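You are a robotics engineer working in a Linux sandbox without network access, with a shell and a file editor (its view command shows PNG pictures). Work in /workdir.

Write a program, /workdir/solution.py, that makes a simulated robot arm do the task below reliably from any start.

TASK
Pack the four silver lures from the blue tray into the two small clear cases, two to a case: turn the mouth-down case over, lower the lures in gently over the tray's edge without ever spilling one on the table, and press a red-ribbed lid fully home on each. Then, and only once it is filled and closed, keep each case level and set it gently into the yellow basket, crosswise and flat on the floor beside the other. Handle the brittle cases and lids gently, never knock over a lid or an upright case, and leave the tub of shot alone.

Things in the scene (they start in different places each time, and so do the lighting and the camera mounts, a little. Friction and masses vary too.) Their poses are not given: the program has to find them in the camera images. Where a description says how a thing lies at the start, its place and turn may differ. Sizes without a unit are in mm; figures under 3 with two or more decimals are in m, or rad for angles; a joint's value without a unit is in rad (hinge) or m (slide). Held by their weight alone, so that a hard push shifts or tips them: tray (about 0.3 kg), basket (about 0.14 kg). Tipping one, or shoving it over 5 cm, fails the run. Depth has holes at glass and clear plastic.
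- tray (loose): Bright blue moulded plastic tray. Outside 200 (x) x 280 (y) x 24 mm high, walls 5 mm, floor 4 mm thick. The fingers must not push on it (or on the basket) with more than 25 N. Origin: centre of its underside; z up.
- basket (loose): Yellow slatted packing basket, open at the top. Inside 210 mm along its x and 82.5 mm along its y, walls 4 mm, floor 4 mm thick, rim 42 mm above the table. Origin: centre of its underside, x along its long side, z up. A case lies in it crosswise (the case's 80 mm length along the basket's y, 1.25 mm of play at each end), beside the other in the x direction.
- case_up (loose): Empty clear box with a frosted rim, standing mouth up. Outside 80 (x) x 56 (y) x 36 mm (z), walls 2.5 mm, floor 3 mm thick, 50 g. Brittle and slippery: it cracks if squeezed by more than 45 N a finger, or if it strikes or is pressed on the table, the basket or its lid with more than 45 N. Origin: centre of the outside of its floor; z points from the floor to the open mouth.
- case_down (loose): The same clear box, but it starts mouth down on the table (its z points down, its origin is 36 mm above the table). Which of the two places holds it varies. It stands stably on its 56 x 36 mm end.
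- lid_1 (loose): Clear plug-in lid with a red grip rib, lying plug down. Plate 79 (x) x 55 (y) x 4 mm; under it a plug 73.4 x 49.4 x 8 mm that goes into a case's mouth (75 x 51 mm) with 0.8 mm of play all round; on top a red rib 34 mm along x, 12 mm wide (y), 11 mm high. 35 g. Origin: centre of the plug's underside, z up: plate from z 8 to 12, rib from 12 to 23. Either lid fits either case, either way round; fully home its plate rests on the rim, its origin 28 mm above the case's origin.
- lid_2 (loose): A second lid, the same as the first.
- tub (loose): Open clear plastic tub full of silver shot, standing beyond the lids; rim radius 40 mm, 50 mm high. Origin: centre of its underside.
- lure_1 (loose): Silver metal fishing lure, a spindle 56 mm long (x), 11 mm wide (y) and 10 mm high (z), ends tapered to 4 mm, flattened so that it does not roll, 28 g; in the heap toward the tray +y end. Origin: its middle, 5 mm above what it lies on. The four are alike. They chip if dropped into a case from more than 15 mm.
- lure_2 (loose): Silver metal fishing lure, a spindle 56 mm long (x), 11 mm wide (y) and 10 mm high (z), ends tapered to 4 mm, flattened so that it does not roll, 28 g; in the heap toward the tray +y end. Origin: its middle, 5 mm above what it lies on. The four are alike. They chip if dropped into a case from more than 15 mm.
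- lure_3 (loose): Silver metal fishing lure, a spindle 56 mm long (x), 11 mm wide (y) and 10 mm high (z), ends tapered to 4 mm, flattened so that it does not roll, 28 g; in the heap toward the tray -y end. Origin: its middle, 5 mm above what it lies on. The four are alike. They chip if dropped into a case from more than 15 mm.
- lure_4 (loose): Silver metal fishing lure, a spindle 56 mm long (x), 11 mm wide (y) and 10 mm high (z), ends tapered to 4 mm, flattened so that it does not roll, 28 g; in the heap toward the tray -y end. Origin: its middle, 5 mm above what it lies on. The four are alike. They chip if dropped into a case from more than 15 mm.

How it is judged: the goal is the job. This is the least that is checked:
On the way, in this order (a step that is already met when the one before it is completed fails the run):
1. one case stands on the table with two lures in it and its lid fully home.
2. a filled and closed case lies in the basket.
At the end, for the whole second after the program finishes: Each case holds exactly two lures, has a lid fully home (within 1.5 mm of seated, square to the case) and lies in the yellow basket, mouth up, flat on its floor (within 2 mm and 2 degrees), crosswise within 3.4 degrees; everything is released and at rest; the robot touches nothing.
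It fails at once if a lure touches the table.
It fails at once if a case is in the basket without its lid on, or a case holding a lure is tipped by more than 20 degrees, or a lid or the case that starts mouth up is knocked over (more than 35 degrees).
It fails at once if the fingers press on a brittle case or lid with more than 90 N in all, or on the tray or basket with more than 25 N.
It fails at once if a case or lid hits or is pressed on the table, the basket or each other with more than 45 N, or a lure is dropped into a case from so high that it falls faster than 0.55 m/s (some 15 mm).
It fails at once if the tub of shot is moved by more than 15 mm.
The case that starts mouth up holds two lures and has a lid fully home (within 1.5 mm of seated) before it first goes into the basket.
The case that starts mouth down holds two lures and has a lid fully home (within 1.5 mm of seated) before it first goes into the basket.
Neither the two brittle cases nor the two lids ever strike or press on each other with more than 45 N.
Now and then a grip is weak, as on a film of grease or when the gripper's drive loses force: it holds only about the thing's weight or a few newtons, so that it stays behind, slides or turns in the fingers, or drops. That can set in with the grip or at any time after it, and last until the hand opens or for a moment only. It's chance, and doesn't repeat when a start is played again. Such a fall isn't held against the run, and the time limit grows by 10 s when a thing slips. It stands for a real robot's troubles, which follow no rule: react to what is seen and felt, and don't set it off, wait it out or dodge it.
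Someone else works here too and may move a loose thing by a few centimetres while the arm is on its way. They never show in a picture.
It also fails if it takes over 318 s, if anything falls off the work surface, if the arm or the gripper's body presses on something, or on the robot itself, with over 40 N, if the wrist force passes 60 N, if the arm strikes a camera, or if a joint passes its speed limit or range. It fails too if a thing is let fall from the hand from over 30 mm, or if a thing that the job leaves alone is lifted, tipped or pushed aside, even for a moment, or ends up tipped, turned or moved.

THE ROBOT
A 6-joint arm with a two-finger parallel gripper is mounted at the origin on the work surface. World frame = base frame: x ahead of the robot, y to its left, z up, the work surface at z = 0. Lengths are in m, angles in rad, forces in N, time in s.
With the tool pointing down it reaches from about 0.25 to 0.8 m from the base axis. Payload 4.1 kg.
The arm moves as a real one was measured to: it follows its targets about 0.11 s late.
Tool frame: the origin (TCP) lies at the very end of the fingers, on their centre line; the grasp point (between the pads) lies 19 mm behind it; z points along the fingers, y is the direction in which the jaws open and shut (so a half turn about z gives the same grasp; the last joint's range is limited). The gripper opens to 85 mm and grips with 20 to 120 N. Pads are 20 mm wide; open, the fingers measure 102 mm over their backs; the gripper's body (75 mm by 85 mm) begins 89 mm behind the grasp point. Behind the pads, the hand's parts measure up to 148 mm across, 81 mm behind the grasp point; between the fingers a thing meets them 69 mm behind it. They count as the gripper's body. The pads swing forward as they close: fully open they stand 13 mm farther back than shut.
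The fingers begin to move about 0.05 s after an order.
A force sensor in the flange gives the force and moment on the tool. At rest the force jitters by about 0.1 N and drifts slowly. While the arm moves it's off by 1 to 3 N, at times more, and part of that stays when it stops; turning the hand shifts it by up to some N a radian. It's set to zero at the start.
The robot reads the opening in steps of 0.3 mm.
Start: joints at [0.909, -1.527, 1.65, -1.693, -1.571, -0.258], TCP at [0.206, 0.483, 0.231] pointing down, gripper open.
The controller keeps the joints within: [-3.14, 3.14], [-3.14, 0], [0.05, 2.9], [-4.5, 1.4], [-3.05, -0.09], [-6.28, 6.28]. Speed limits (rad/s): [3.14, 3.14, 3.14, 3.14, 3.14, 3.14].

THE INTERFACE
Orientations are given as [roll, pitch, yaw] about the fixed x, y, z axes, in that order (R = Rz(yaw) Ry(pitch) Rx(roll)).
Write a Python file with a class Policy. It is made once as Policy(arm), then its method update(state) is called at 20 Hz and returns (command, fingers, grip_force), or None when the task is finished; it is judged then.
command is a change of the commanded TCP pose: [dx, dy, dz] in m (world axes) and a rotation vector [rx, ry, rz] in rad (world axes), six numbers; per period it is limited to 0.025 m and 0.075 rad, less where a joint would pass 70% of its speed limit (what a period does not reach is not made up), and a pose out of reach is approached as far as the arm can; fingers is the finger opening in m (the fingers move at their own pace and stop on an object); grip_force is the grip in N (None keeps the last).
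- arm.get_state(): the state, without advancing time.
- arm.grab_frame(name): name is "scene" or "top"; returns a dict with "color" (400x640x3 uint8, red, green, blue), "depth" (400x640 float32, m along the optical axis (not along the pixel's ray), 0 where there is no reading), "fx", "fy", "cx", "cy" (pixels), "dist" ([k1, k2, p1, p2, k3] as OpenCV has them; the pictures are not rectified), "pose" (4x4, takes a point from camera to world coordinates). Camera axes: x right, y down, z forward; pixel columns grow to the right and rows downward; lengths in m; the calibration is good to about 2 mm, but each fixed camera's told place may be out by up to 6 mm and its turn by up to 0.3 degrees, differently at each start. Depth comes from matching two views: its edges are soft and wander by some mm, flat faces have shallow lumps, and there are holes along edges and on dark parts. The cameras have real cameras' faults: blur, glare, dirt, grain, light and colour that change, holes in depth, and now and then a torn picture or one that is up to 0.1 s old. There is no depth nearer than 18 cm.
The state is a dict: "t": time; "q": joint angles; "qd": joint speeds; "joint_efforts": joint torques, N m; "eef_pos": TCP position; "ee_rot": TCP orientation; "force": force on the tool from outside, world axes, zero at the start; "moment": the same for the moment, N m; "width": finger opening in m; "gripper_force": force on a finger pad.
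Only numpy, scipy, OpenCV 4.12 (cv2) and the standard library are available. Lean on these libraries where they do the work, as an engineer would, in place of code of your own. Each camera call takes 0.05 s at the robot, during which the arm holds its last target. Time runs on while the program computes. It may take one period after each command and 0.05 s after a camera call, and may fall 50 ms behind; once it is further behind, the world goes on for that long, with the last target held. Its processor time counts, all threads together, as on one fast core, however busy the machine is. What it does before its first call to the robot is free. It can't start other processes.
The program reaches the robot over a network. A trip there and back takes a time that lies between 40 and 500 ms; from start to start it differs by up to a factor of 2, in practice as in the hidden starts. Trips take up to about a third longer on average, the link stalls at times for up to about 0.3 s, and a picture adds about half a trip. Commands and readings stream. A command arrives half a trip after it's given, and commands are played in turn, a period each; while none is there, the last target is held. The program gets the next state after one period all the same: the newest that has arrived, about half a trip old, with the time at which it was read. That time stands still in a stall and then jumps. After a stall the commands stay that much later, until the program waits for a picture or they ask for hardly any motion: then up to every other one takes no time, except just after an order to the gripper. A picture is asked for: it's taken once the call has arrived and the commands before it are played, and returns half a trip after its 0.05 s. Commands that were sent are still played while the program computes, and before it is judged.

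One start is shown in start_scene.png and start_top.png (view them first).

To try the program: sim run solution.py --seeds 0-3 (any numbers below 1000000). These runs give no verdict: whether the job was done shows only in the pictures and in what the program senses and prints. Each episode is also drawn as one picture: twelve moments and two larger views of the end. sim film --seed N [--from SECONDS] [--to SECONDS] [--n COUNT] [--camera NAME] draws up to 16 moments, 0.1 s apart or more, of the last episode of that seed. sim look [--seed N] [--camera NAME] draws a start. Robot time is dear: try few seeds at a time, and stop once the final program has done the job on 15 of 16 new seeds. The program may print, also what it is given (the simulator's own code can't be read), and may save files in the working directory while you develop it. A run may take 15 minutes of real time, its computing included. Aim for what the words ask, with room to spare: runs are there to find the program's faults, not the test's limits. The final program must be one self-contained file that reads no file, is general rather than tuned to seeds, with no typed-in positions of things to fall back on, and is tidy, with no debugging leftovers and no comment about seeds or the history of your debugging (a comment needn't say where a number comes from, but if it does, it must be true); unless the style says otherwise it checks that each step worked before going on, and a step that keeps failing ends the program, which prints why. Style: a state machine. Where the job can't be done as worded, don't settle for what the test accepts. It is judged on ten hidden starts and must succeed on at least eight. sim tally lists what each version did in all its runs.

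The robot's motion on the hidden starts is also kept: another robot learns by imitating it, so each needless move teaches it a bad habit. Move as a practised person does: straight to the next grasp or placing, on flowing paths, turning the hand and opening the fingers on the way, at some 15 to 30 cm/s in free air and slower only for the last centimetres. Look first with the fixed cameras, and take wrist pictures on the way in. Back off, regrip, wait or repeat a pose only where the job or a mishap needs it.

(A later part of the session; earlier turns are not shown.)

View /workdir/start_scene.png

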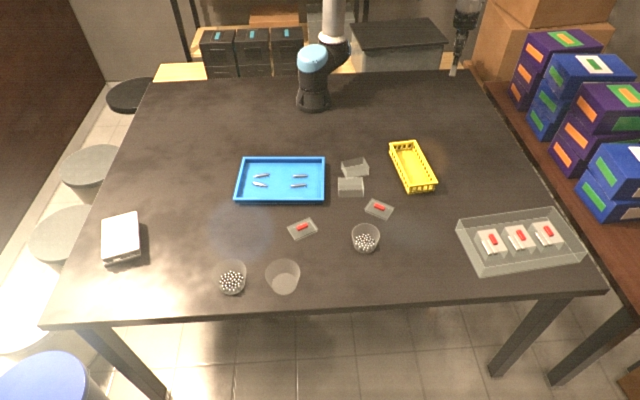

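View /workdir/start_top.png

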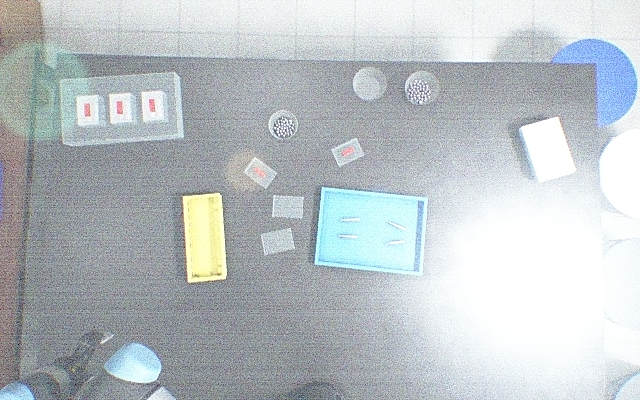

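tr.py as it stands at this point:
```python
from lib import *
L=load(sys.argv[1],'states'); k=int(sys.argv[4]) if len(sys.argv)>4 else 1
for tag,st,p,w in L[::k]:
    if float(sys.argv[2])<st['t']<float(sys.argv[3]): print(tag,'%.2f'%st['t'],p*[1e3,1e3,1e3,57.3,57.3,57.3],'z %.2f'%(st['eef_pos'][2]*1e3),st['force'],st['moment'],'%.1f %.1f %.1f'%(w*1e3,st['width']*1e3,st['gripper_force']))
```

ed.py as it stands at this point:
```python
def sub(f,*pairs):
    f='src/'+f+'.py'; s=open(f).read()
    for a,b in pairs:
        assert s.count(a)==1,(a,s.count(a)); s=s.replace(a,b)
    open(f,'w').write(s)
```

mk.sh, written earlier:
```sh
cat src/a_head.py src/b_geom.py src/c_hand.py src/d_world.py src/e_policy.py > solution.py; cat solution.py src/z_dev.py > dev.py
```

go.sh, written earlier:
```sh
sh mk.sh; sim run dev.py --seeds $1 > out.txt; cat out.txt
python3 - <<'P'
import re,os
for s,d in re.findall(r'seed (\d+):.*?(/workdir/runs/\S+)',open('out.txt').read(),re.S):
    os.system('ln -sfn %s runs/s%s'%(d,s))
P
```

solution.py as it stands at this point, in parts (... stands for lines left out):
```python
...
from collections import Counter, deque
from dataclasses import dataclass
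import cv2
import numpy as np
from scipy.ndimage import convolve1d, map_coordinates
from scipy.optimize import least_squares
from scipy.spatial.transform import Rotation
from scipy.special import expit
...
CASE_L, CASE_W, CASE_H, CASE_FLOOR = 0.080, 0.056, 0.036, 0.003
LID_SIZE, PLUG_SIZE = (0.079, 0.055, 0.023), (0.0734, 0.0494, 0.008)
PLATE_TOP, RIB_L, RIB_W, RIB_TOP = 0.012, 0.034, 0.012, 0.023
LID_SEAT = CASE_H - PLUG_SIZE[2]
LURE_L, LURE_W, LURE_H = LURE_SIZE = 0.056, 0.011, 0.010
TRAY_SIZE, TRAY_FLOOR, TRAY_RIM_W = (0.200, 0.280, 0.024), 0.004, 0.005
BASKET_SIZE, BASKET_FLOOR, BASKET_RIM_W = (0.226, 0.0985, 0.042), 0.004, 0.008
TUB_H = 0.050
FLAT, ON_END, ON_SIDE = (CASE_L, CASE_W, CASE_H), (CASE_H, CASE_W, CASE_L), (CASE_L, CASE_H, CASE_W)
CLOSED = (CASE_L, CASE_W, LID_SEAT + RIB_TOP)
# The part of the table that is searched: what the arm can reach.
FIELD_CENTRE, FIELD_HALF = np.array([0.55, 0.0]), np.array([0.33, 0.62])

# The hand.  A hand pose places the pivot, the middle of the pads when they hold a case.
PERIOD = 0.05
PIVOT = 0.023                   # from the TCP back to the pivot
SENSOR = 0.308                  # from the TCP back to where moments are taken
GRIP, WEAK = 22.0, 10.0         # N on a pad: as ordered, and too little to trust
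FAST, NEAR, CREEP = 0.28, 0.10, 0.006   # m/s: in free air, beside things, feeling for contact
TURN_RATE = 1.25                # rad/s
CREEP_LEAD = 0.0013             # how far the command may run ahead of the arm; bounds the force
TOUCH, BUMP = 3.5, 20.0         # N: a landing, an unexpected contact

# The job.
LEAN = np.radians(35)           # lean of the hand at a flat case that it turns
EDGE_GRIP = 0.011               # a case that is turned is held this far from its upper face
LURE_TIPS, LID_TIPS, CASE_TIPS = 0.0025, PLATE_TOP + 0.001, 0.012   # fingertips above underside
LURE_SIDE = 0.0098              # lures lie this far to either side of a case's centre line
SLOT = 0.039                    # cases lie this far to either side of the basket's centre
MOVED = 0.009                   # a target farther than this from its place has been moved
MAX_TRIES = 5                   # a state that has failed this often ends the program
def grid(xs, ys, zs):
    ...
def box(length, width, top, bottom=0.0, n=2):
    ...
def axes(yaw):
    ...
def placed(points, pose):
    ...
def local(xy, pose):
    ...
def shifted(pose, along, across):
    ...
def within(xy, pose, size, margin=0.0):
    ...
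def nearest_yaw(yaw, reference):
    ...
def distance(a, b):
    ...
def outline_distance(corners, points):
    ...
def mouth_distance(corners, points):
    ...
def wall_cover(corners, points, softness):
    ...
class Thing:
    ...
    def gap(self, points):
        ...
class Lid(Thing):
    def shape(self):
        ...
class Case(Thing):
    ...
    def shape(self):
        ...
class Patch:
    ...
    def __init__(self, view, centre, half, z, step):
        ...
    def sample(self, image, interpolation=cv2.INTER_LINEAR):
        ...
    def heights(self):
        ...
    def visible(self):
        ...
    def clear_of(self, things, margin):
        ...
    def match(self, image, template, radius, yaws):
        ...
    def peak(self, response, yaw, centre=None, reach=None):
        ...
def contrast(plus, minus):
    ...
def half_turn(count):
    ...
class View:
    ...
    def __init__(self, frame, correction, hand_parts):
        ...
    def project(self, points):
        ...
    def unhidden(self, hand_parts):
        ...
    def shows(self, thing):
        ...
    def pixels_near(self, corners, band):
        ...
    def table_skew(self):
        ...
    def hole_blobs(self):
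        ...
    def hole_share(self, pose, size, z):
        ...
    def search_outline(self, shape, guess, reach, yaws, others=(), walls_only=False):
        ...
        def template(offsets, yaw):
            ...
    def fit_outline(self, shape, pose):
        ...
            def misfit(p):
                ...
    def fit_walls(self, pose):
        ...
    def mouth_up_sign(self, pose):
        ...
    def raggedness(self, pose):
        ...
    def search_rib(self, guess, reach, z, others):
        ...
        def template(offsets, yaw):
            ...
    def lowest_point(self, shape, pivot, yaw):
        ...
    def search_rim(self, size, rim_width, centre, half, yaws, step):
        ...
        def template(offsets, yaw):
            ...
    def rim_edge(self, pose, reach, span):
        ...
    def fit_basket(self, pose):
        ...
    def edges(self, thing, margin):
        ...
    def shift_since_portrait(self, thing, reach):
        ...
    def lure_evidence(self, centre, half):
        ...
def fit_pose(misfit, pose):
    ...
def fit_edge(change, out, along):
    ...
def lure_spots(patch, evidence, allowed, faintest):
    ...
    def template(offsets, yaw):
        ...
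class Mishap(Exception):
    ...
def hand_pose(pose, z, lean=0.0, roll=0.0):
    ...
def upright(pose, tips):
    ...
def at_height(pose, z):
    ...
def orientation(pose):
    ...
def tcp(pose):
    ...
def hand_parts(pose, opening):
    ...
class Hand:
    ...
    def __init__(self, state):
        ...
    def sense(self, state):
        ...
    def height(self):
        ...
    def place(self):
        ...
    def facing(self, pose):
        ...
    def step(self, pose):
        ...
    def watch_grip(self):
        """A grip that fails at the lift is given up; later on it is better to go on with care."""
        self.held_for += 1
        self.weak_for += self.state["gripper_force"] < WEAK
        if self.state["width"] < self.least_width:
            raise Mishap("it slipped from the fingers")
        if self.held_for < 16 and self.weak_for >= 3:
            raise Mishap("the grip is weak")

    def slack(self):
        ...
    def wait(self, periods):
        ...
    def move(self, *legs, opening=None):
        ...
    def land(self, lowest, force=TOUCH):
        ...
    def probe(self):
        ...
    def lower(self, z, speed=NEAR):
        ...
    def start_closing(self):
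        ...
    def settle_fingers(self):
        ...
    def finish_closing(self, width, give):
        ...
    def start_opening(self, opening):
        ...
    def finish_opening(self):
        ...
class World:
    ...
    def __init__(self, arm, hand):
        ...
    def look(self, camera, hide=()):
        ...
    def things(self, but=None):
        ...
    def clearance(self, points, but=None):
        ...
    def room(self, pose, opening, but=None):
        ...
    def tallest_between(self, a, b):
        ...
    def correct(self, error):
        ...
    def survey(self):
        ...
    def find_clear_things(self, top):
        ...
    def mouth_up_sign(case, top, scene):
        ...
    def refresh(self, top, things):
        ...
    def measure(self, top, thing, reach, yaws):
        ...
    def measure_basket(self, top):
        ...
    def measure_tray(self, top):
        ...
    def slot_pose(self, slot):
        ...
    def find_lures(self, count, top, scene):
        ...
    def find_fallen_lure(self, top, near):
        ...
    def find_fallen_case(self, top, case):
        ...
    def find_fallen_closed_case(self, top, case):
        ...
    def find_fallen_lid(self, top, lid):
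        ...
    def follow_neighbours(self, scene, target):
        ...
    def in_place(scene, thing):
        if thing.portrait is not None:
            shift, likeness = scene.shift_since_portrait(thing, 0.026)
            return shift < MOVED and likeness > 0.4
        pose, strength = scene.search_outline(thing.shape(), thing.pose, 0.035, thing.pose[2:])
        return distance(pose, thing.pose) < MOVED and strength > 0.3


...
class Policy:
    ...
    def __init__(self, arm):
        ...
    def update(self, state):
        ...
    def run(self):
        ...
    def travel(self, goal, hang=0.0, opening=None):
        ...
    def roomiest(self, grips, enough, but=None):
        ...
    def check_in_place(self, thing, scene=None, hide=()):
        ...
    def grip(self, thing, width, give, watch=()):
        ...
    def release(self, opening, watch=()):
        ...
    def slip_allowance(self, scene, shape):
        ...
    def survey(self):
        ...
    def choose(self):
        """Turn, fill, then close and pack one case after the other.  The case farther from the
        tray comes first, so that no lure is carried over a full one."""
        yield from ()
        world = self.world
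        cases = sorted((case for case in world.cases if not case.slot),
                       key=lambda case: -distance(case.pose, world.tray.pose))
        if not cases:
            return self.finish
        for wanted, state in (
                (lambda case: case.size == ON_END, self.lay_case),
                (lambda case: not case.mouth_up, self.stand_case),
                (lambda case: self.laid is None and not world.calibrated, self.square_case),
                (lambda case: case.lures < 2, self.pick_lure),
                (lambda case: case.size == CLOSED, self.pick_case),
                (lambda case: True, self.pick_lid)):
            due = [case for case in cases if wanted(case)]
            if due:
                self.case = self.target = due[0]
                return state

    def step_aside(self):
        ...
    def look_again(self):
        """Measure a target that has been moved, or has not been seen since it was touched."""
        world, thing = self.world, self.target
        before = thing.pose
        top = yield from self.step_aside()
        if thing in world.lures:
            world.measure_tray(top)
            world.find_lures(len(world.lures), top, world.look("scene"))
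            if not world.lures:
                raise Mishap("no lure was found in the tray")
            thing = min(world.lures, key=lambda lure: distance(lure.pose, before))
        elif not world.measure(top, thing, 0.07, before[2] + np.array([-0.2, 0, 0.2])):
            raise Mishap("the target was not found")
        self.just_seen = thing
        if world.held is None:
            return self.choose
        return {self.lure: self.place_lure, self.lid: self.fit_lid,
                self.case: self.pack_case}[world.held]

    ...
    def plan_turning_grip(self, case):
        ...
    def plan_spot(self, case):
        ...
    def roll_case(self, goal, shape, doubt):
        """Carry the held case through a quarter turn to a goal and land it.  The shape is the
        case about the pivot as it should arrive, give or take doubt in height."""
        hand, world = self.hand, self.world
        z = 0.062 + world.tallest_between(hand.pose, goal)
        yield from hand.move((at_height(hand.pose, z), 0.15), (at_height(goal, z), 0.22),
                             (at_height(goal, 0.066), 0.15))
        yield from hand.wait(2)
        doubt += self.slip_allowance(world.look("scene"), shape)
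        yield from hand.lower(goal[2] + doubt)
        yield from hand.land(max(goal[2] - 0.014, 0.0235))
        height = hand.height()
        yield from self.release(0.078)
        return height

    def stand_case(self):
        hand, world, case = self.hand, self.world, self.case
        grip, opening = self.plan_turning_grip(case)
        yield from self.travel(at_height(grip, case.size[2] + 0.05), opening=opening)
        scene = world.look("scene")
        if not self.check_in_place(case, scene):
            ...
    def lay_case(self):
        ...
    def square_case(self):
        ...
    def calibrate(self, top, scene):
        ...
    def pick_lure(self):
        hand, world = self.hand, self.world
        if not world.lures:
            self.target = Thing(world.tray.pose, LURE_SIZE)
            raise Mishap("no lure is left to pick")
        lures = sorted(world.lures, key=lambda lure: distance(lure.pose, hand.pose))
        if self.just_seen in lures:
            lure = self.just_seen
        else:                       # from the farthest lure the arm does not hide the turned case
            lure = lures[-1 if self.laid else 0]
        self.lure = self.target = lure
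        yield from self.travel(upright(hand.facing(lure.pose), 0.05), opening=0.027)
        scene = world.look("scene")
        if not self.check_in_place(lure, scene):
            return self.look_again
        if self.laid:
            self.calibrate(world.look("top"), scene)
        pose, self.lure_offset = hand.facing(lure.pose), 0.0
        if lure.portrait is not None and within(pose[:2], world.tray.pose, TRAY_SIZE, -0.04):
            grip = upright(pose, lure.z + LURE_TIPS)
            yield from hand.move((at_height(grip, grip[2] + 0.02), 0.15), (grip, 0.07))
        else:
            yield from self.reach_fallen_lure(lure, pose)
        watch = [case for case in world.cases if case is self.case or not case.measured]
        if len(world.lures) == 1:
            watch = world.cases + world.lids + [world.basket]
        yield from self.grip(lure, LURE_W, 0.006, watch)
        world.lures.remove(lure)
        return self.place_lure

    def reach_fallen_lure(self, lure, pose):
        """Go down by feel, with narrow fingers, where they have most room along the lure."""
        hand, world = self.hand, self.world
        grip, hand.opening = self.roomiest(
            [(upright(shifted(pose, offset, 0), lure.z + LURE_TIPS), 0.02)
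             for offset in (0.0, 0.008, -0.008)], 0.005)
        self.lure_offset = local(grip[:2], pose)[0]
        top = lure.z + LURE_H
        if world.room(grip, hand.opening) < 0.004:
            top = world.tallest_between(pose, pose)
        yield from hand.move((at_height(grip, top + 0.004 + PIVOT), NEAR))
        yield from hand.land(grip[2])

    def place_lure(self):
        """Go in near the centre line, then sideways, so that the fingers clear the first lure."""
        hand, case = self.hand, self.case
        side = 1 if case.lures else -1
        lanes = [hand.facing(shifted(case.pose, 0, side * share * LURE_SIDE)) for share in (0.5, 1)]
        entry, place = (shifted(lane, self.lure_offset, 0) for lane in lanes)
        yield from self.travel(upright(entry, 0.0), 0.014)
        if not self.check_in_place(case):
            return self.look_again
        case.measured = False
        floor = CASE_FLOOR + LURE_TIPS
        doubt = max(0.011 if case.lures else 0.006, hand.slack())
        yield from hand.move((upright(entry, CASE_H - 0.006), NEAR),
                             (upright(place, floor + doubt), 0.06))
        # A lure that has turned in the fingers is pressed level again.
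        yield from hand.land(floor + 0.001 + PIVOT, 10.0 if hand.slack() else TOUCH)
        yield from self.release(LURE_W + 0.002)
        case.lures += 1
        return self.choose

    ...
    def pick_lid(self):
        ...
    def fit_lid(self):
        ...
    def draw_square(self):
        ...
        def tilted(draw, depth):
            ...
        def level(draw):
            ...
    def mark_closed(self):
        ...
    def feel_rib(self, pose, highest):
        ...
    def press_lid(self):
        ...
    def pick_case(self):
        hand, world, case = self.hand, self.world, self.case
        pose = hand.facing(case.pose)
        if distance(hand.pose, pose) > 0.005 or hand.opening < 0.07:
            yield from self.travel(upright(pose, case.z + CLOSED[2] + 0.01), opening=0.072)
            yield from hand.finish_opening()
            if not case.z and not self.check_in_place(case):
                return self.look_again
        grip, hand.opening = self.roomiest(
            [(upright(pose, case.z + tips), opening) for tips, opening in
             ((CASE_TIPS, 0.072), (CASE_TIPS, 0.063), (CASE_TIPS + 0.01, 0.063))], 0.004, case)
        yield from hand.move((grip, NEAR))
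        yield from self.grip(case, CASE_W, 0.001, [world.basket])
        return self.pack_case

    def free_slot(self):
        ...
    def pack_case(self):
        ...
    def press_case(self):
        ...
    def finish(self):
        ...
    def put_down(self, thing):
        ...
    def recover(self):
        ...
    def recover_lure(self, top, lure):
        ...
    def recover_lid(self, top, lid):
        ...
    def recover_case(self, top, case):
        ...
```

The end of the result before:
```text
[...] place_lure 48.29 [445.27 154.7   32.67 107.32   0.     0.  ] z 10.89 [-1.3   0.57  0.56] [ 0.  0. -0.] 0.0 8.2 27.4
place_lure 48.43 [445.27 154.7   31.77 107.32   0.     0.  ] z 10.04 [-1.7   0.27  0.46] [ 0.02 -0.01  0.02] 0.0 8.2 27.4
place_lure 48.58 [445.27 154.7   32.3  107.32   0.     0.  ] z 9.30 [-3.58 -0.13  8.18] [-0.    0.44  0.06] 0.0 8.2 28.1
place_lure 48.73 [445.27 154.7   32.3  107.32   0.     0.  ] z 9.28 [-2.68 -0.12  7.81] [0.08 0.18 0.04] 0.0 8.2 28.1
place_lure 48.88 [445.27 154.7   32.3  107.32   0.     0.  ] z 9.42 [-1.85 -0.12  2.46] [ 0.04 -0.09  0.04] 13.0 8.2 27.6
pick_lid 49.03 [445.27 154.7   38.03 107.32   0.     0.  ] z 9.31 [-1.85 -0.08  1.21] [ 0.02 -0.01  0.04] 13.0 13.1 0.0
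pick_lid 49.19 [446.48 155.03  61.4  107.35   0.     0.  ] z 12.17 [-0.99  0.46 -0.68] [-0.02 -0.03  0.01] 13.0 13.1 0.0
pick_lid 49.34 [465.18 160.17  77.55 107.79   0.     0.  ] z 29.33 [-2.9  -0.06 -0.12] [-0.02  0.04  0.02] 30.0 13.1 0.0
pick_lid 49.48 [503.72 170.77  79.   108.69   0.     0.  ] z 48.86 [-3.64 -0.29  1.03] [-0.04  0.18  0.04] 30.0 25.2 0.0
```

```bash
cd /workdir; cat lib.py; python3 lib.py 14 71 72 700 19; python3 tr.py 16 51.8 57.5 6; grep weak runs/s1[0-7]/log.txt | awk '{print $1,$NF}' | sort | uniq -c | awk '$3>6'
```

View /workdir/pics/a.png

View /workdir/pics/film_38_17.png

```text
import pickle,sys
from solution import *
np.set_printoptions(linewidth=250,precision=2,suppress=True); S=np.array([1e3,1e3,57.3])
def load(seed,what='frames'):
    import glob
    g=sorted(glob.glob('runs/s%s/f[0-9]*.pkl'%seed))
    if g and what=='frames':
        L=[pickle.load(open(p,'rb')) for p in g]
        for f in L: f['depth']=f['depth'].astype(np.float32)/1e4
        return L
    f=open('runs/s%s/%s.pkl'%(seed,what),'rb'); L=[]
    while True:
        try: L.append(pickle.load(f))
        except Exception: return L
def view(f): return View(f,f['shift'],hand_parts(f['hp'],f['w']))
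def crop(f,c,r=None,n=300):
    v=view(f); u,w=v.project(np.array([[c[0],c[1],.03]]))[0].astype(int); r=r or (45 if f['name']=='top' else 35)
    s=(slice(max(w-r,0),w+r),slice(max(u-r,0),u+r))
    m=np.dstack([v.holes*255,v.holes*255,(1-v.visible)*200]).astype(np.uint8)
    o=np.vstack([cv2.resize(a[s],(n,n),interpolation=0) for a in(v.colour[...,::-1],m)])
    cv2.putText(o,'%.1f %s'%(f['t'],f['tag']),(3,15),0,.5,(0,255,0),1); return o
if __name__=='__main__':
    seed,t0,t1=sys.argv[1],float(sys.argv[2]),float(sys.argv[3]); c=[float(x)/1e3 for x in sys.argv[4:6]]
    L=[crop(f,c or f['hp'],int(sys.argv[6]) if len(sys.argv)>6 else None) for f in load(seed) if t0<=f['t']<=t1][:12]
    if len(L)>6: L+=[L[0]*0]*(12-len(L)); L=[np.vstack([a,b]) for a,b in zip(L[:6],L[6:])]
    cv2.imwrite('pics/a.png',np.hstack(L))
pick_lid 51.81 [613.8   46.14  36.   113.54   0.     0.  ] z 13.41 [ 2.1   1.09 -0.01] [ 0.06 -0.09  0.06] 0.0 30.1 0.0
fit_lid 52.15 [613.8   46.14  38.98 113.54   0.     0.  ] z 13.15 [2.33 1.43 1.3 ] [ 0.07 -0.1   0.06] 0.0 10.0 24.9
fit_lid 52.54 [610.01  46.6   81.43 113.13   0.     0.  ] z 17.07 [ 1.7   1.39 -1.33] [ 0.06 -0.04  0.06] 0.0 11.1 12.3
fit_lid 52.84 [541.6   54.92  95.17 105.64   0.     0.  ] z 57.78 [4.35 1.21 1.08] [ 0.02 -0.33  0.04] 0.0 10.8 13.9
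fit_lid 53.14 [500.04  59.97  97.   101.09   0.     0.  ] z 72.37 [ 1.33  1.23 -0.93] [0.02 0.01 0.04] 0.0 10.8 13.9
fit_lid 53.66 [500.04  59.97  83.74 101.09   0.     0.  ] z 72.79 [1.75 0.87 0.26] [ 0.02 -0.08  0.04] 0.0 10.8 13.9
fit_lid 53.95 [500.04  59.97  79.   101.09   0.     0.  ] z 58.11 [ 1.61  0.3  -0.  ] [ 0.   -0.07  0.02] 0.0 10.8 13.9
fit_lid 54.25 [500.04  59.97  77.23 101.09   0.     0.  ] z 55.53 [1.04 0.49 0.47] [ 0.01 -0.06  0.03] 0.0 10.8 13.9
fit_lid 54.56 [500.04  59.97  75.49 101.09   0.     0.  ] z 53.75 [ 1.33 -0.31  0.91] [-0.03 -0.07  0.02] 0.0 10.8 13.9
fit_lid 54.86 [500.04  59.97  73.7  101.09   0.     0.  ] z 52.00 [1.54 0.03 0.54] [-0.01 -0.08  0.01] 0.0 10.8 13.9
fit_lid 55.16 [500.04  59.97  71.98 101.09   0.     0.  ] z 50.25 [0.97 0.96 0.25] [ 0.03 -0.04  0.04] 0.0 10.8 13.9
fit_lid 55.46 [500.04  59.97  70.22 101.09   0.     0.  ] z 48.49 [1.04 0.46 0.14] [ 0.02 -0.05  0.03] 0.0 10.8 13.9
fit_lid 55.76 [500.04  59.97  69.4  101.09   0.     0.  ] z 47.03 [1.07 1.07 0.06] [ 0.04 -0.06  0.04] 0.0 10.8 13.9
fit_lid 56.06 [500.04  59.97  67.6  101.09   0.     0.  ] z 45.90 [ 0.72  0.87 -0.22] [ 0.04 -0.04  0.03] 0.0 10.8 13.9
fit_lid 56.36 [500.04  59.97  65.89 101.09   0.     0.  ] z 44.16 [1.26 0.77 0.03] [ 0.01 -0.04  0.04] 0.0 10.8 13.9
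fit_lid 56.65 [500.04  59.97  64.15 101.09   0.     0.  ] z 42.44 [2.04 0.69 0.25] [ 0.03 -0.1   0.04] 0.0 10.8 13.9
fit_lid 56.95 [500.04  59.97  63.4  101.09   0.     0.  ] z 40.82 [1.26 0.59 2.15] [0.   0.08 0.03] 0.0 10.8 14.1
fit_lid 57.25 [500.04  59.97  63.4  101.09   0.     0.  ] z 40.42 [1.66 0.86 0.82] [ 0.02 -0.07  0.04] 72.0 20.6 0.0
      1 runs/s12/log.txt: 6.2
      1 runs/s12/log.txt: weak
      1 runs/s15/log.txt: 13.4
      6 runs/s16/log.txt: 12.3
      1 runs/s16/log.txt: 12.5
      1 runs/s16/log.txt: 13.1
     79 runs/s16/log.txt: 13.9
      1 runs/s16/log.txt: 14.0
      1 runs/s16/log.txt: 14.1
      2 runs/s16/log.txt: 14.2
      1 runs/s16/log.txt: weak
```

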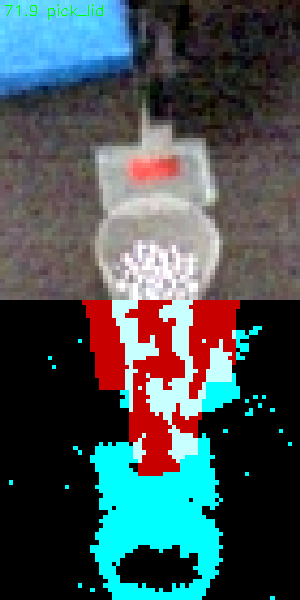

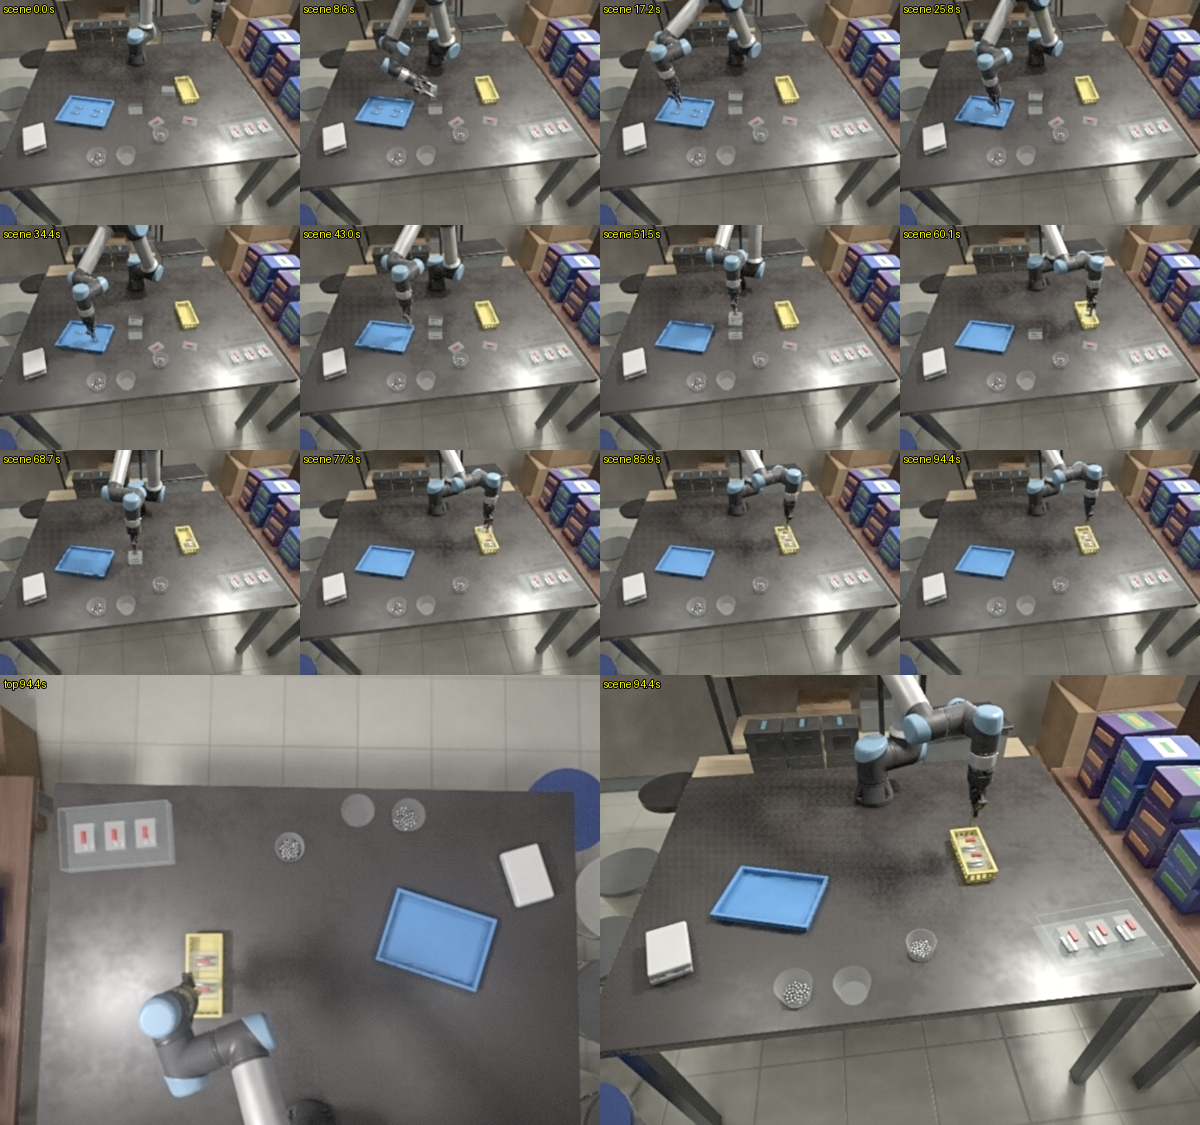

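```bash
cd /workdir; cat > t.py <<'E'
from lib import *
for seed in range(4,18):
    for f in load(seed):
        if f['tag']=='pick_lid' and f['name']=='scene':
            v=view(f); p=f['hp'][[0,1,3]]; lid=Lid(p,LID_SIZE)
            a,s=v.search_outline(lid.shape(),p,0.035,p[2:]); b,r=v.search_rib(p,0.035,RIB_TOP-RIB_W/3,[])
            print(seed,'%.1f'%f['t'],(a-p)[:2]*1e3,'%.2f'%s,(b-p)[:2]*1e3,'%.0f'%r)
E
python3 t.py
```

```text
Traceback (most recent call last):
  File "/workdir/t.py", line 5, in <module>
    v=view(f); p=f['hp'][[0,1,3]]; lid=Lid(p,LID_SIZE)
  File "/workdir/lib.py", line 15, in view
    def view(f): return View(f,f['shift'],hand_parts(f['hp'],f['w']))
                                          ~~~~~~~~~~^^^^^^^^^^^^^^^^
  File "/workdir/solution.py", line 528, in hand_parts
    return [tcp(pose) + orientation(pose).apply(grid(np.linspace(-x, x, 3), np.linspace(y0, y1, 3),
            ~~~^^^^^^
  File "/workdir/solution.py", line 517, in tcp
    return pose[:3] + orientation(pose).apply([0, 0, PIVOT])
                      ~~~~~~~~~~~^^^^^^
  File "/workdir/solution.py", line 513, in orientation
    return Rotation.from_euler("xyz", [np.pi + pose[5], pose[4], pose[3]])
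                                               ~~~~^^^
IndexError: index 5 is out of bounds for axis 0 with size 5
```

```bash
cd /workdir; sed -i 's/range(4,18)/range(8,18)/' t.py; python3 t.py
```

```text
8 68.6 [0. 0.] 0.68 [2. 2.] 73
8 74.3 [3. 0.] 0.56 [4. 0.] 76
8 103.2 [0. 0.] 0.70 [0. 0.] 81
9 55.5 [0. 0.] 0.66 [ 0. -2.] 61
9 137.9 [0. 0.] 0.80 [-2.  2.] 80
10 48.2 [ 0. -3.] 0.60 [4. 0.] 48
10 65.0 [0. 0.] 0.81 [ 4. -4.] 41
11 49.6 [0. 0.] 0.66 [ 2. -2.] 60
11 67.4 [ 0. -0.] 0.78 [0. 0.] 68
11 72.9 [0. 0.] 0.68 [4. 2.] 60
12 52.7 [ 3. -3.] 0.68 [ 0. -2.] 70
12 70.2 [0. 0.] 0.73 [-2.  0.] 81
13 51.6 [0. 0.] 0.68 [ 2. -2.] 88
13 68.8 [ 0. -3.] 0.80 [ 2. -2.] 73
14 48.8 [3. 0.] 0.69 [2. 0.] 100
14 71.9 [33.  0.] 0.53 [12. -2.] 55
15 50.3 [0. 0.] 0.71 [ 4. -6.] 78
15 66.5 [0. 0.] 0.76 [2. 0.] 75
16 50.7 [ 3. -3.] 0.43 [ 2. -2.] 71
16 67.2 [0. 0.] 0.81 [-2. -2.] 70
16 77.2 [0. 0.] 0.69 [ 2. -2.] 67
17 47.8 [ 0. -3.] 0.59 [ 6. -2.] 62
17 64.6 [0. 0.] 0.79 [ 6. -4.] 44
```

```bash
cd /workdir; cat > t.py <<'E'
from lib import *
for seed in range(10,18):
    for f in load(seed):
        if f['tag']=='pick_lid' and f['name']=='scene':
            v=view(f); p=f['hp'][[0,1,3]]; sh=Lid(p,LID_SIZE).shape()
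            out=[]
            for d in ([0,0],[.016,0],[-.016,0],[0,.016],[0,-.016],[.025,0],[0,.025]):
                q=p+np.r_[d,0]; out.append(v.search_outline(sh,q,0.005,p[2:])[1]/v.search_outline(sh,q,0.035,p[2:])[1])
            print(seed,'%.1f'%f['t'],np.array(out))
E
python3 t.py
```

```text
10 48.2 [1.   0.56 0.44 0.35 0.5  0.34 0.22]
10 65.0 [1.   0.35 0.49 0.55 0.54 0.36 0.39]
11 49.6 [1.   0.34 0.43 0.44 0.55 0.22 0.1 ]
11 67.4 [1.   0.32 0.5  0.48 0.52 0.25 0.26]
11 72.9 [1.   0.48 0.53 0.46 0.46 0.37 0.3 ]
12 52.7 [1.   0.55 0.57 0.36 0.5  0.22 0.17]
12 70.2 [1.   0.37 0.55 0.52 0.44 0.39 0.33]
13 51.6 [1.   0.58 0.53 0.39 0.52 0.37 0.21]
13 68.8 [1.   0.34 0.46 0.51 0.59 0.34 0.39]
14 48.8 [1.   0.53 0.52 0.44 0.41 0.39 0.19]
14 71.9 [0.89 0.66 0.68 0.32 0.21 0.93 0.08]
15 50.3 [1.   0.33 0.33 0.48 0.61 0.3  0.22]
15 66.5 [1.   0.28 0.51 0.49 0.49 0.39 0.32]
16 50.7 [1.   0.44 0.36 0.62 0.65 0.45 0.45]
16 67.2 [1.   0.3  0.5  0.5  0.54 0.35 0.38]
16 77.2 [1.   0.49 0.55 0.44 0.45 0.4  0.23]
17 47.8 [ 1.    0.24  0.37  0.26  0.51  0.32 -0.13]
17 64.6 [1.   0.28 0.5  0.45 0.56 0.18 0.26]
```

```bash
cd /workdir; cat > t.py <<'E'
from ed import sub
sub('a_head',("GRIP, WEAK = 22.0, 10.0         # N on a pad: as ordered, and too little to trust\n",
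"GRIP, WEAK, FAILING = 22.0, 16.0, 10.0  # N on a pad: as ordered, doubtful, too little to go on\n"))
sub('c_hand',("""        self.weak_for += self.state["gripper_force"] < WEAK
""","""        force = self.state["gripper_force"]
        self.weak_for += force < WEAK
"""),("if self.held_for < 16 and self.weak_for >= 3:","if self.held_for < 16 and self.weak_for >= 3 and force < FAILING:"))
sub('d_world',("""        pose, strength = scene.search_outline(thing.shape(), thing.pose, 0.035, thing.pose[2:])
        return distance(pose, thing.pose) < MOVED and strength > 0.3
""","""        here, best = (scene.search_outline(thing.shape(), thing.pose, reach, thing.pose[2:])[1]
                      for reach in (0.0065, 0.035))
        return here > max(0.3, 0.85 * best)
"""))
sub('e_policy',("""        case.measured = False
        floor = CASE_FLOOR""","""        floor = CASE_FLOOR"""),
("""        yield from hand.land(floor + 0.001 + PIVOT, 10.0 if hand.slack() else TOUCH)
""","""        if (yield from hand.land(floor + 0.001 + PIVOT, 10.0 if hand.slack() else TOUCH)):
            case.measured = False
"""),
("""        hand, world = self.hand, self.world
        grip, hand.opening = self.roomiest(
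            [(upright(shifted""","""        hand, world = self.hand, self.world
        grip, hand.opening =  self.roomiest(
            [(upright(shifted"""),("hand.opening =  self","hand.opening = self"))
E
python3 t.py; sh mk.sh; python3 -m pyflakes solution.py; sed -n 1120,1126p solution.py
cat > t.py <<'E'
from lib import *
for seed in range(10,18):
    o=[]
    for f in load(seed):
        if f['tag'] in('stand_case','fit_lid','place_lure') and f['name']=='scene' and f['hp'][2]>.06 and (f['tag']!='stand_case' or f['w']>.07):
            v=view(f); p=f['hp'][[0,1,3]]; sh=Case(p,FLAT).shape()
            a,b=v.search_outline(sh,p,0.0065 if f['tag']!='place_lure' else .0095,p[2:])[1],v.search_outline(sh,p,0.035,p[2:])[1]
            o.append('%s %.2f/%.2f'%(f['tag'][:3],a,b))
    print(seed,*o)
E
python3 t.py
```

```text
solution.py:1125:15: local variable 'world' is assigned to but never used
            raise Mishap("the case lay on its side, so its mouth has to be found")
        case.size = ON_END
        return self.lay_case

    def lay_case(self):
        hand, world, case = self.hand, self.world, self.case
        pose = hand.facing(case.pose)
10 sta 0.64/0.64 pla 0.65/0.65 pla 0.67/0.67 pla 0.64/0.64 pla 0.64/0.64 fit 0.59/0.59 fit 0.57/0.57
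11 sta 0.75/0.75 pla 0.71/0.71 pla 0.74/0.74 pla 0.70/0.70 pla 0.72/0.72 fit 0.58/0.58 fit 0.65/0.65
12 sta 0.62/0.62 pla 0.66/0.66 pla 0.70/0.70 pla 0.67/0.67 pla 0.70/0.70 fit 0.61/0.61 fit 0.57/0.57
13 sta 0.63/0.63 pla 0.68/0.68 pla 0.71/0.71 pla 0.62/0.62 pla 0.70/0.70 fit 0.62/0.62 fit 0.64/0.64
14 sta 0.67/0.67 pla 0.71/0.71 pla 0.71/0.71 pla 0.67/0.67 pla 0.78/0.78 fit 0.63/0.63 fit 0.68/0.68
15 sta 0.66/0.66 pla 0.68/0.68 pla 0.71/0.71 pla 0.68/0.68 pla 0.75/0.75 fit 0.61/0.61 fit 0.62/0.62
16 sta 0.65/0.65 pla 0.67/0.67 pla 0.74/0.74 pla 0.69/0.69 pla 0.74/0.74 fit 0.60/0.60 fit 0.62/0.62
17 sta 0.64/0.64 pla 0.65/0.65 pla 0.76/0.76 pla 0.69/0.69 pla 0.72/0.72 fit 0.67/0.67 fit 0.66/0.66
```

```bash
cd /workdir; python3 - <<'E'
from ed import sub
sub('e_policy',("""    def lay_case(self):
        hand, world, case = self.hand, self.world, self.case""","""    def lay_case(self):
        hand, case = self.hand, self.case"""))
E
sh mk.sh; python3 -m pyflakes solution.py; awk 'length>100{print FILENAME":"NR}' solution.py; sim run solution.py --seeds 18-21
```

```text
seed 18: ran (84.95 s, 0.22 s of it while the program computed)
  peaks (forces smoothed over 0.04 s; joint_speed as a share of its limit): {'wrist_N': 13.74, 'joint_speed': 0.42}; upsets: ['case_up was moved 35 mm at 2.3 s']
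  printed:
    Done: both cases are filled, closed and in the basket.
seed 19: ran (90.97 s, 0.22 s of it while the program computed)
  peaks (forces smoothed over 0.04 s; joint_speed as a share of its limit): {'wrist_N': 11.42, 'joint_speed': 0.4}
  printed:
    Done: both cases are filled, closed and in the basket.
seed 20: ran (91.3 s, 0.39 s of it while the program computed)
  peaks (forces smoothed over 0.04 s; joint_speed as a share of its limit): {'wrist_N': 19.13, 'joint_speed': 0.41}; upsets: ['case_up was moved 26 mm at 1.5 s']
  printed:
    Done: both cases are filled, closed and in the basket.
seed 21: ran (111.31 s, 0.23 s of it while the program computed)
  peaks (forces smoothed over 0.04 s; joint_speed as a share of its limit): {'wrist_N': 13.73, 'joint_speed': 0.4}
  printed:
    Done: both cases are filled, closed and in the basket.
seed 18 drawn, picture: /workdir/pics/film_42_18.png
seed 19 drawn, picture: /workdir/pics/film_42_19.png
seed 20 drawn, picture: /workdir/pics/film_42_20.png
seed 21 drawn, picture: /workdir/pics/film_42_21.png
4 run
```

```bash
cd /workdir; cat > ends.py <<'E'
import sys,cv2,numpy as np,glob,os
rows=[]
for s in sys.argv[1:]:
    p=max(glob.glob('pics/film_*_%s.png'%s),key=os.path.getmtime); im=cv2.imread(p)[675:]
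    out=[]
    for half in (im[:,:600],im[:,600:]):
        h=cv2.cvtColor(half,cv2.COLOR_BGR2HSV); m=((h[...,0]>20)&(h[...,0]<35)&(h[...,1]>80)&(h[...,2]>120)).astype(np.uint8); m[:20]=0
        n,l,st,c=cv2.connectedComponentsWithStats(cv2.dilate(m,np.ones((7,7),np.uint8))); x,y=c[1+st[1:,4].argmax()]
        out.append(cv2.resize(cv2.getRectSubPix(half,(100,100),(x,y)),(350,350),interpolation=cv2.INTER_CUBIC))
    o=np.vstack(out); cv2.putText(o,s,(5,20),0,.7,(0,255,0),2); rows.append(o)
cv2.imwrite('pics/a.png',np.hstack(rows))
E
python3 ends.py 18 19 20 21
```

View /workdir/pics/a.png

View /workdir/pics/film_42_21.png

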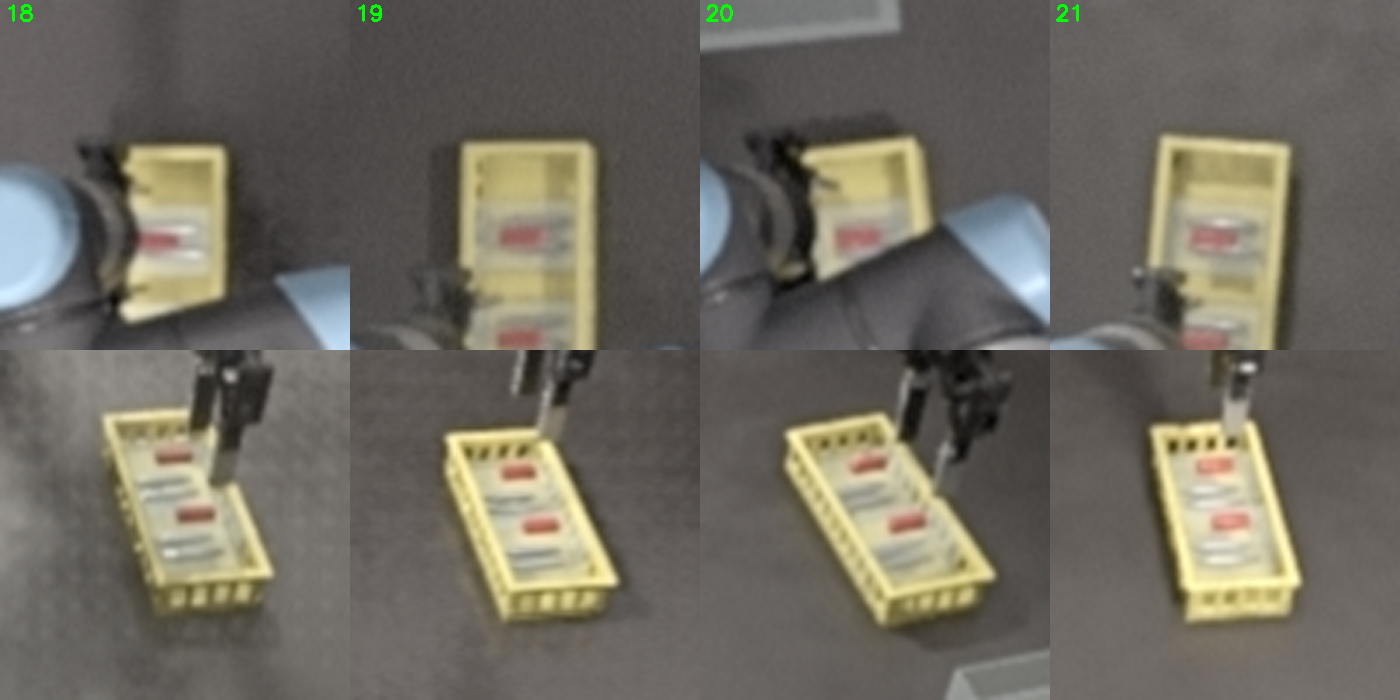

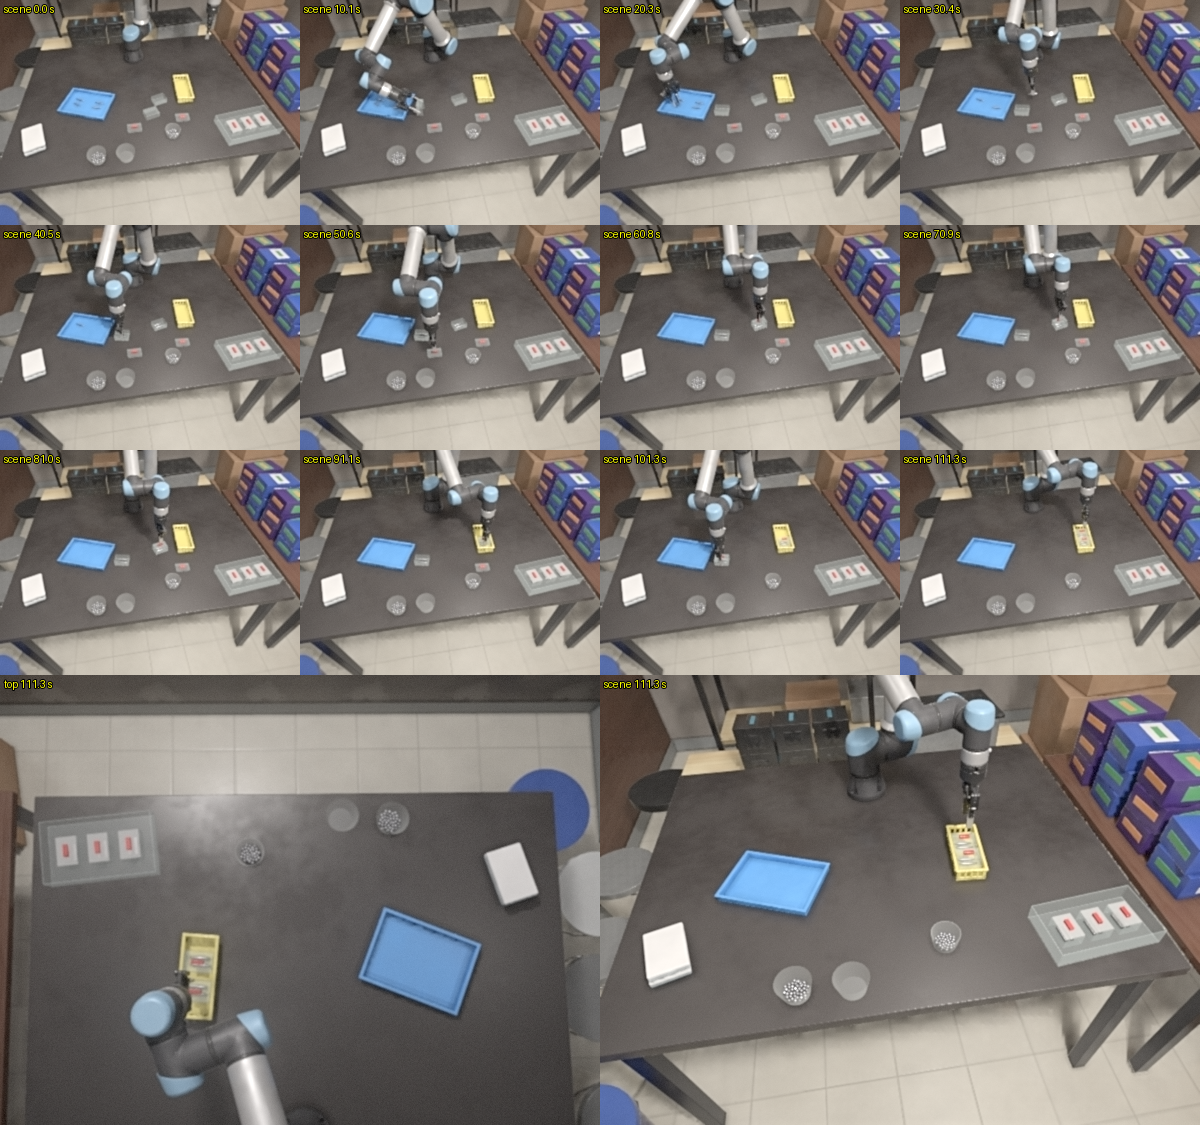

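```bash
cd /workdir; sh go.sh 21 "" | grep -v -e printed -e drawn; cut -c1-130 runs/s21/log.txt | grep -v -e portrait -e 'tips 6\.'
```

```text
seed 21: ran (97.83 s, 0.16 s of it while the program computed)
  peaks (forces smoothed over 0.04 s; joint_speed as a share of its limit): {'wrist_N': 12.59, 'joint_speed': 0.4}
    /workdir/runs/1799223237_5422
    72.4 s, fit_lid: the grip is weak
    Done: both cases are filled, closed and in the basket.
1 run
0.0 survey
  lures [ 513. -268.   80.] [ 427. -370.   60.] [ 477. -246.   70.] [ 465. -388.   50.]
  correct [-2.7 -1.8]
0.4 stand_case
  measure Lid [701.4 -57.3  89.1] True
  measure Thing [ 470.3 -323.8  156. ] True
  slip 6.0
  land t 9.7 tips 21.60 xy [ 557.2 -113.7] touch True F 4.8 w 55.3
  correct [ 1.1 -4.5]
10.0 lay_case
  slip 6.0
  land t 17.4 tips 3.71 xy [ 560. -100.] touch True F 15.6 w 55.0
17.7 pick_lure
    walls 0.14
  measure Case [ 564.6 -100.7   78.4] True
  correct [-4.6  0.7]
  measure Case [507.4 113.4 104.9] True
20.9 place_lure
25.8 pick_lure
  measure Case [507.4 113.4 104.9] True
29.1 place_lure
34.1 pick_lure
    walls 0.14
  measure Case [ 560.  -100.    78.4] True
37.4 place_lure
41.2 pick_lure
    walls 0.14
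  measure Case [ 560.  -100.    78.4] True
  measure Case [507.4 113.4 104.8] True
  measure Lid [698.  -61.2  89.1] True
  measure Lid [666.8 221.3  85.9] True
  measure Thing [435.3 283.  174.8] True
44.3 place_lure
49.2 pick_lid
  measure Case [507.4 113.4 104.9] True
51.7 fit_lid
  land t 55.6 tips 48.65 xy [507.4 113.4] touch True F 6.4 w 10.0
  land t 57.4 tips 50.43 xy [505.8 113.5] touch False F 0.0 w 10.0
  land t 59.9 tips 47.10 xy [503.8 115.5] touch False F 1.0 w 10.0
  land t 61.3 tips 41.15 xy [503.8 115.5] touch True F 9.4 w 10.0
61.8 pick_case
  measure Thing [435.6 283.  174.8] True
62.9 pack_case
  slip 0.0
  land t 66.5 tips 52.08 xy [474.4 279.5] touch False F -0.4 w 54.7
  land t 68.9 tips 16.31 xy [474.4 279.5] touch True F 9.5 w 54.7
    walls 0.14
  measure Case [ 560.  -100.    78.4] True
  measure Lid [666.8 221.3  85.9] True
69.2 pick_lid
    walls 0.14
  measure Case [ 560.  -100.    78.4] True
72.1 fit_lid
  weak 72.30 w 11.8 f 2.8
  weak 72.35 w 11.8 f 2.7
  weak 72.40 w 11.6 f 4.3
  MISHAP 72.4 the grip is weak
72.4 recover
  land t 75.9 tips 17.60 xy [666.8 221.3] touch True F 7.7 w 9.3
  measure Thing [435.6 283.1 174.9] True
  measure Lid [666.3 221.3  85.9] True
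78.0 pick_lid
    walls 0.14
  measure Case [ 560.  -100.    78.4] True
81.0 fit_lid
  land t 85.2 tips 47.04 xy [ 560. -100.] touch False F 0.3 w 10.0
  land t 86.5 tips 41.14 xy [ 560. -100.] touch True F 8.0 w 10.0
87.1 pick_case
  measure Thing [435.6 283.2 174.9] True
88.2 pack_case
  slip 0.0
  land t 92.9 tips 52.15 xy [396.7 286.6] touch False F -0.8 w 54.7
  land t 95.1 tips 16.38 xy [396.7 286.6] touch True F 11.2 w 54.7
95.3 finish
```

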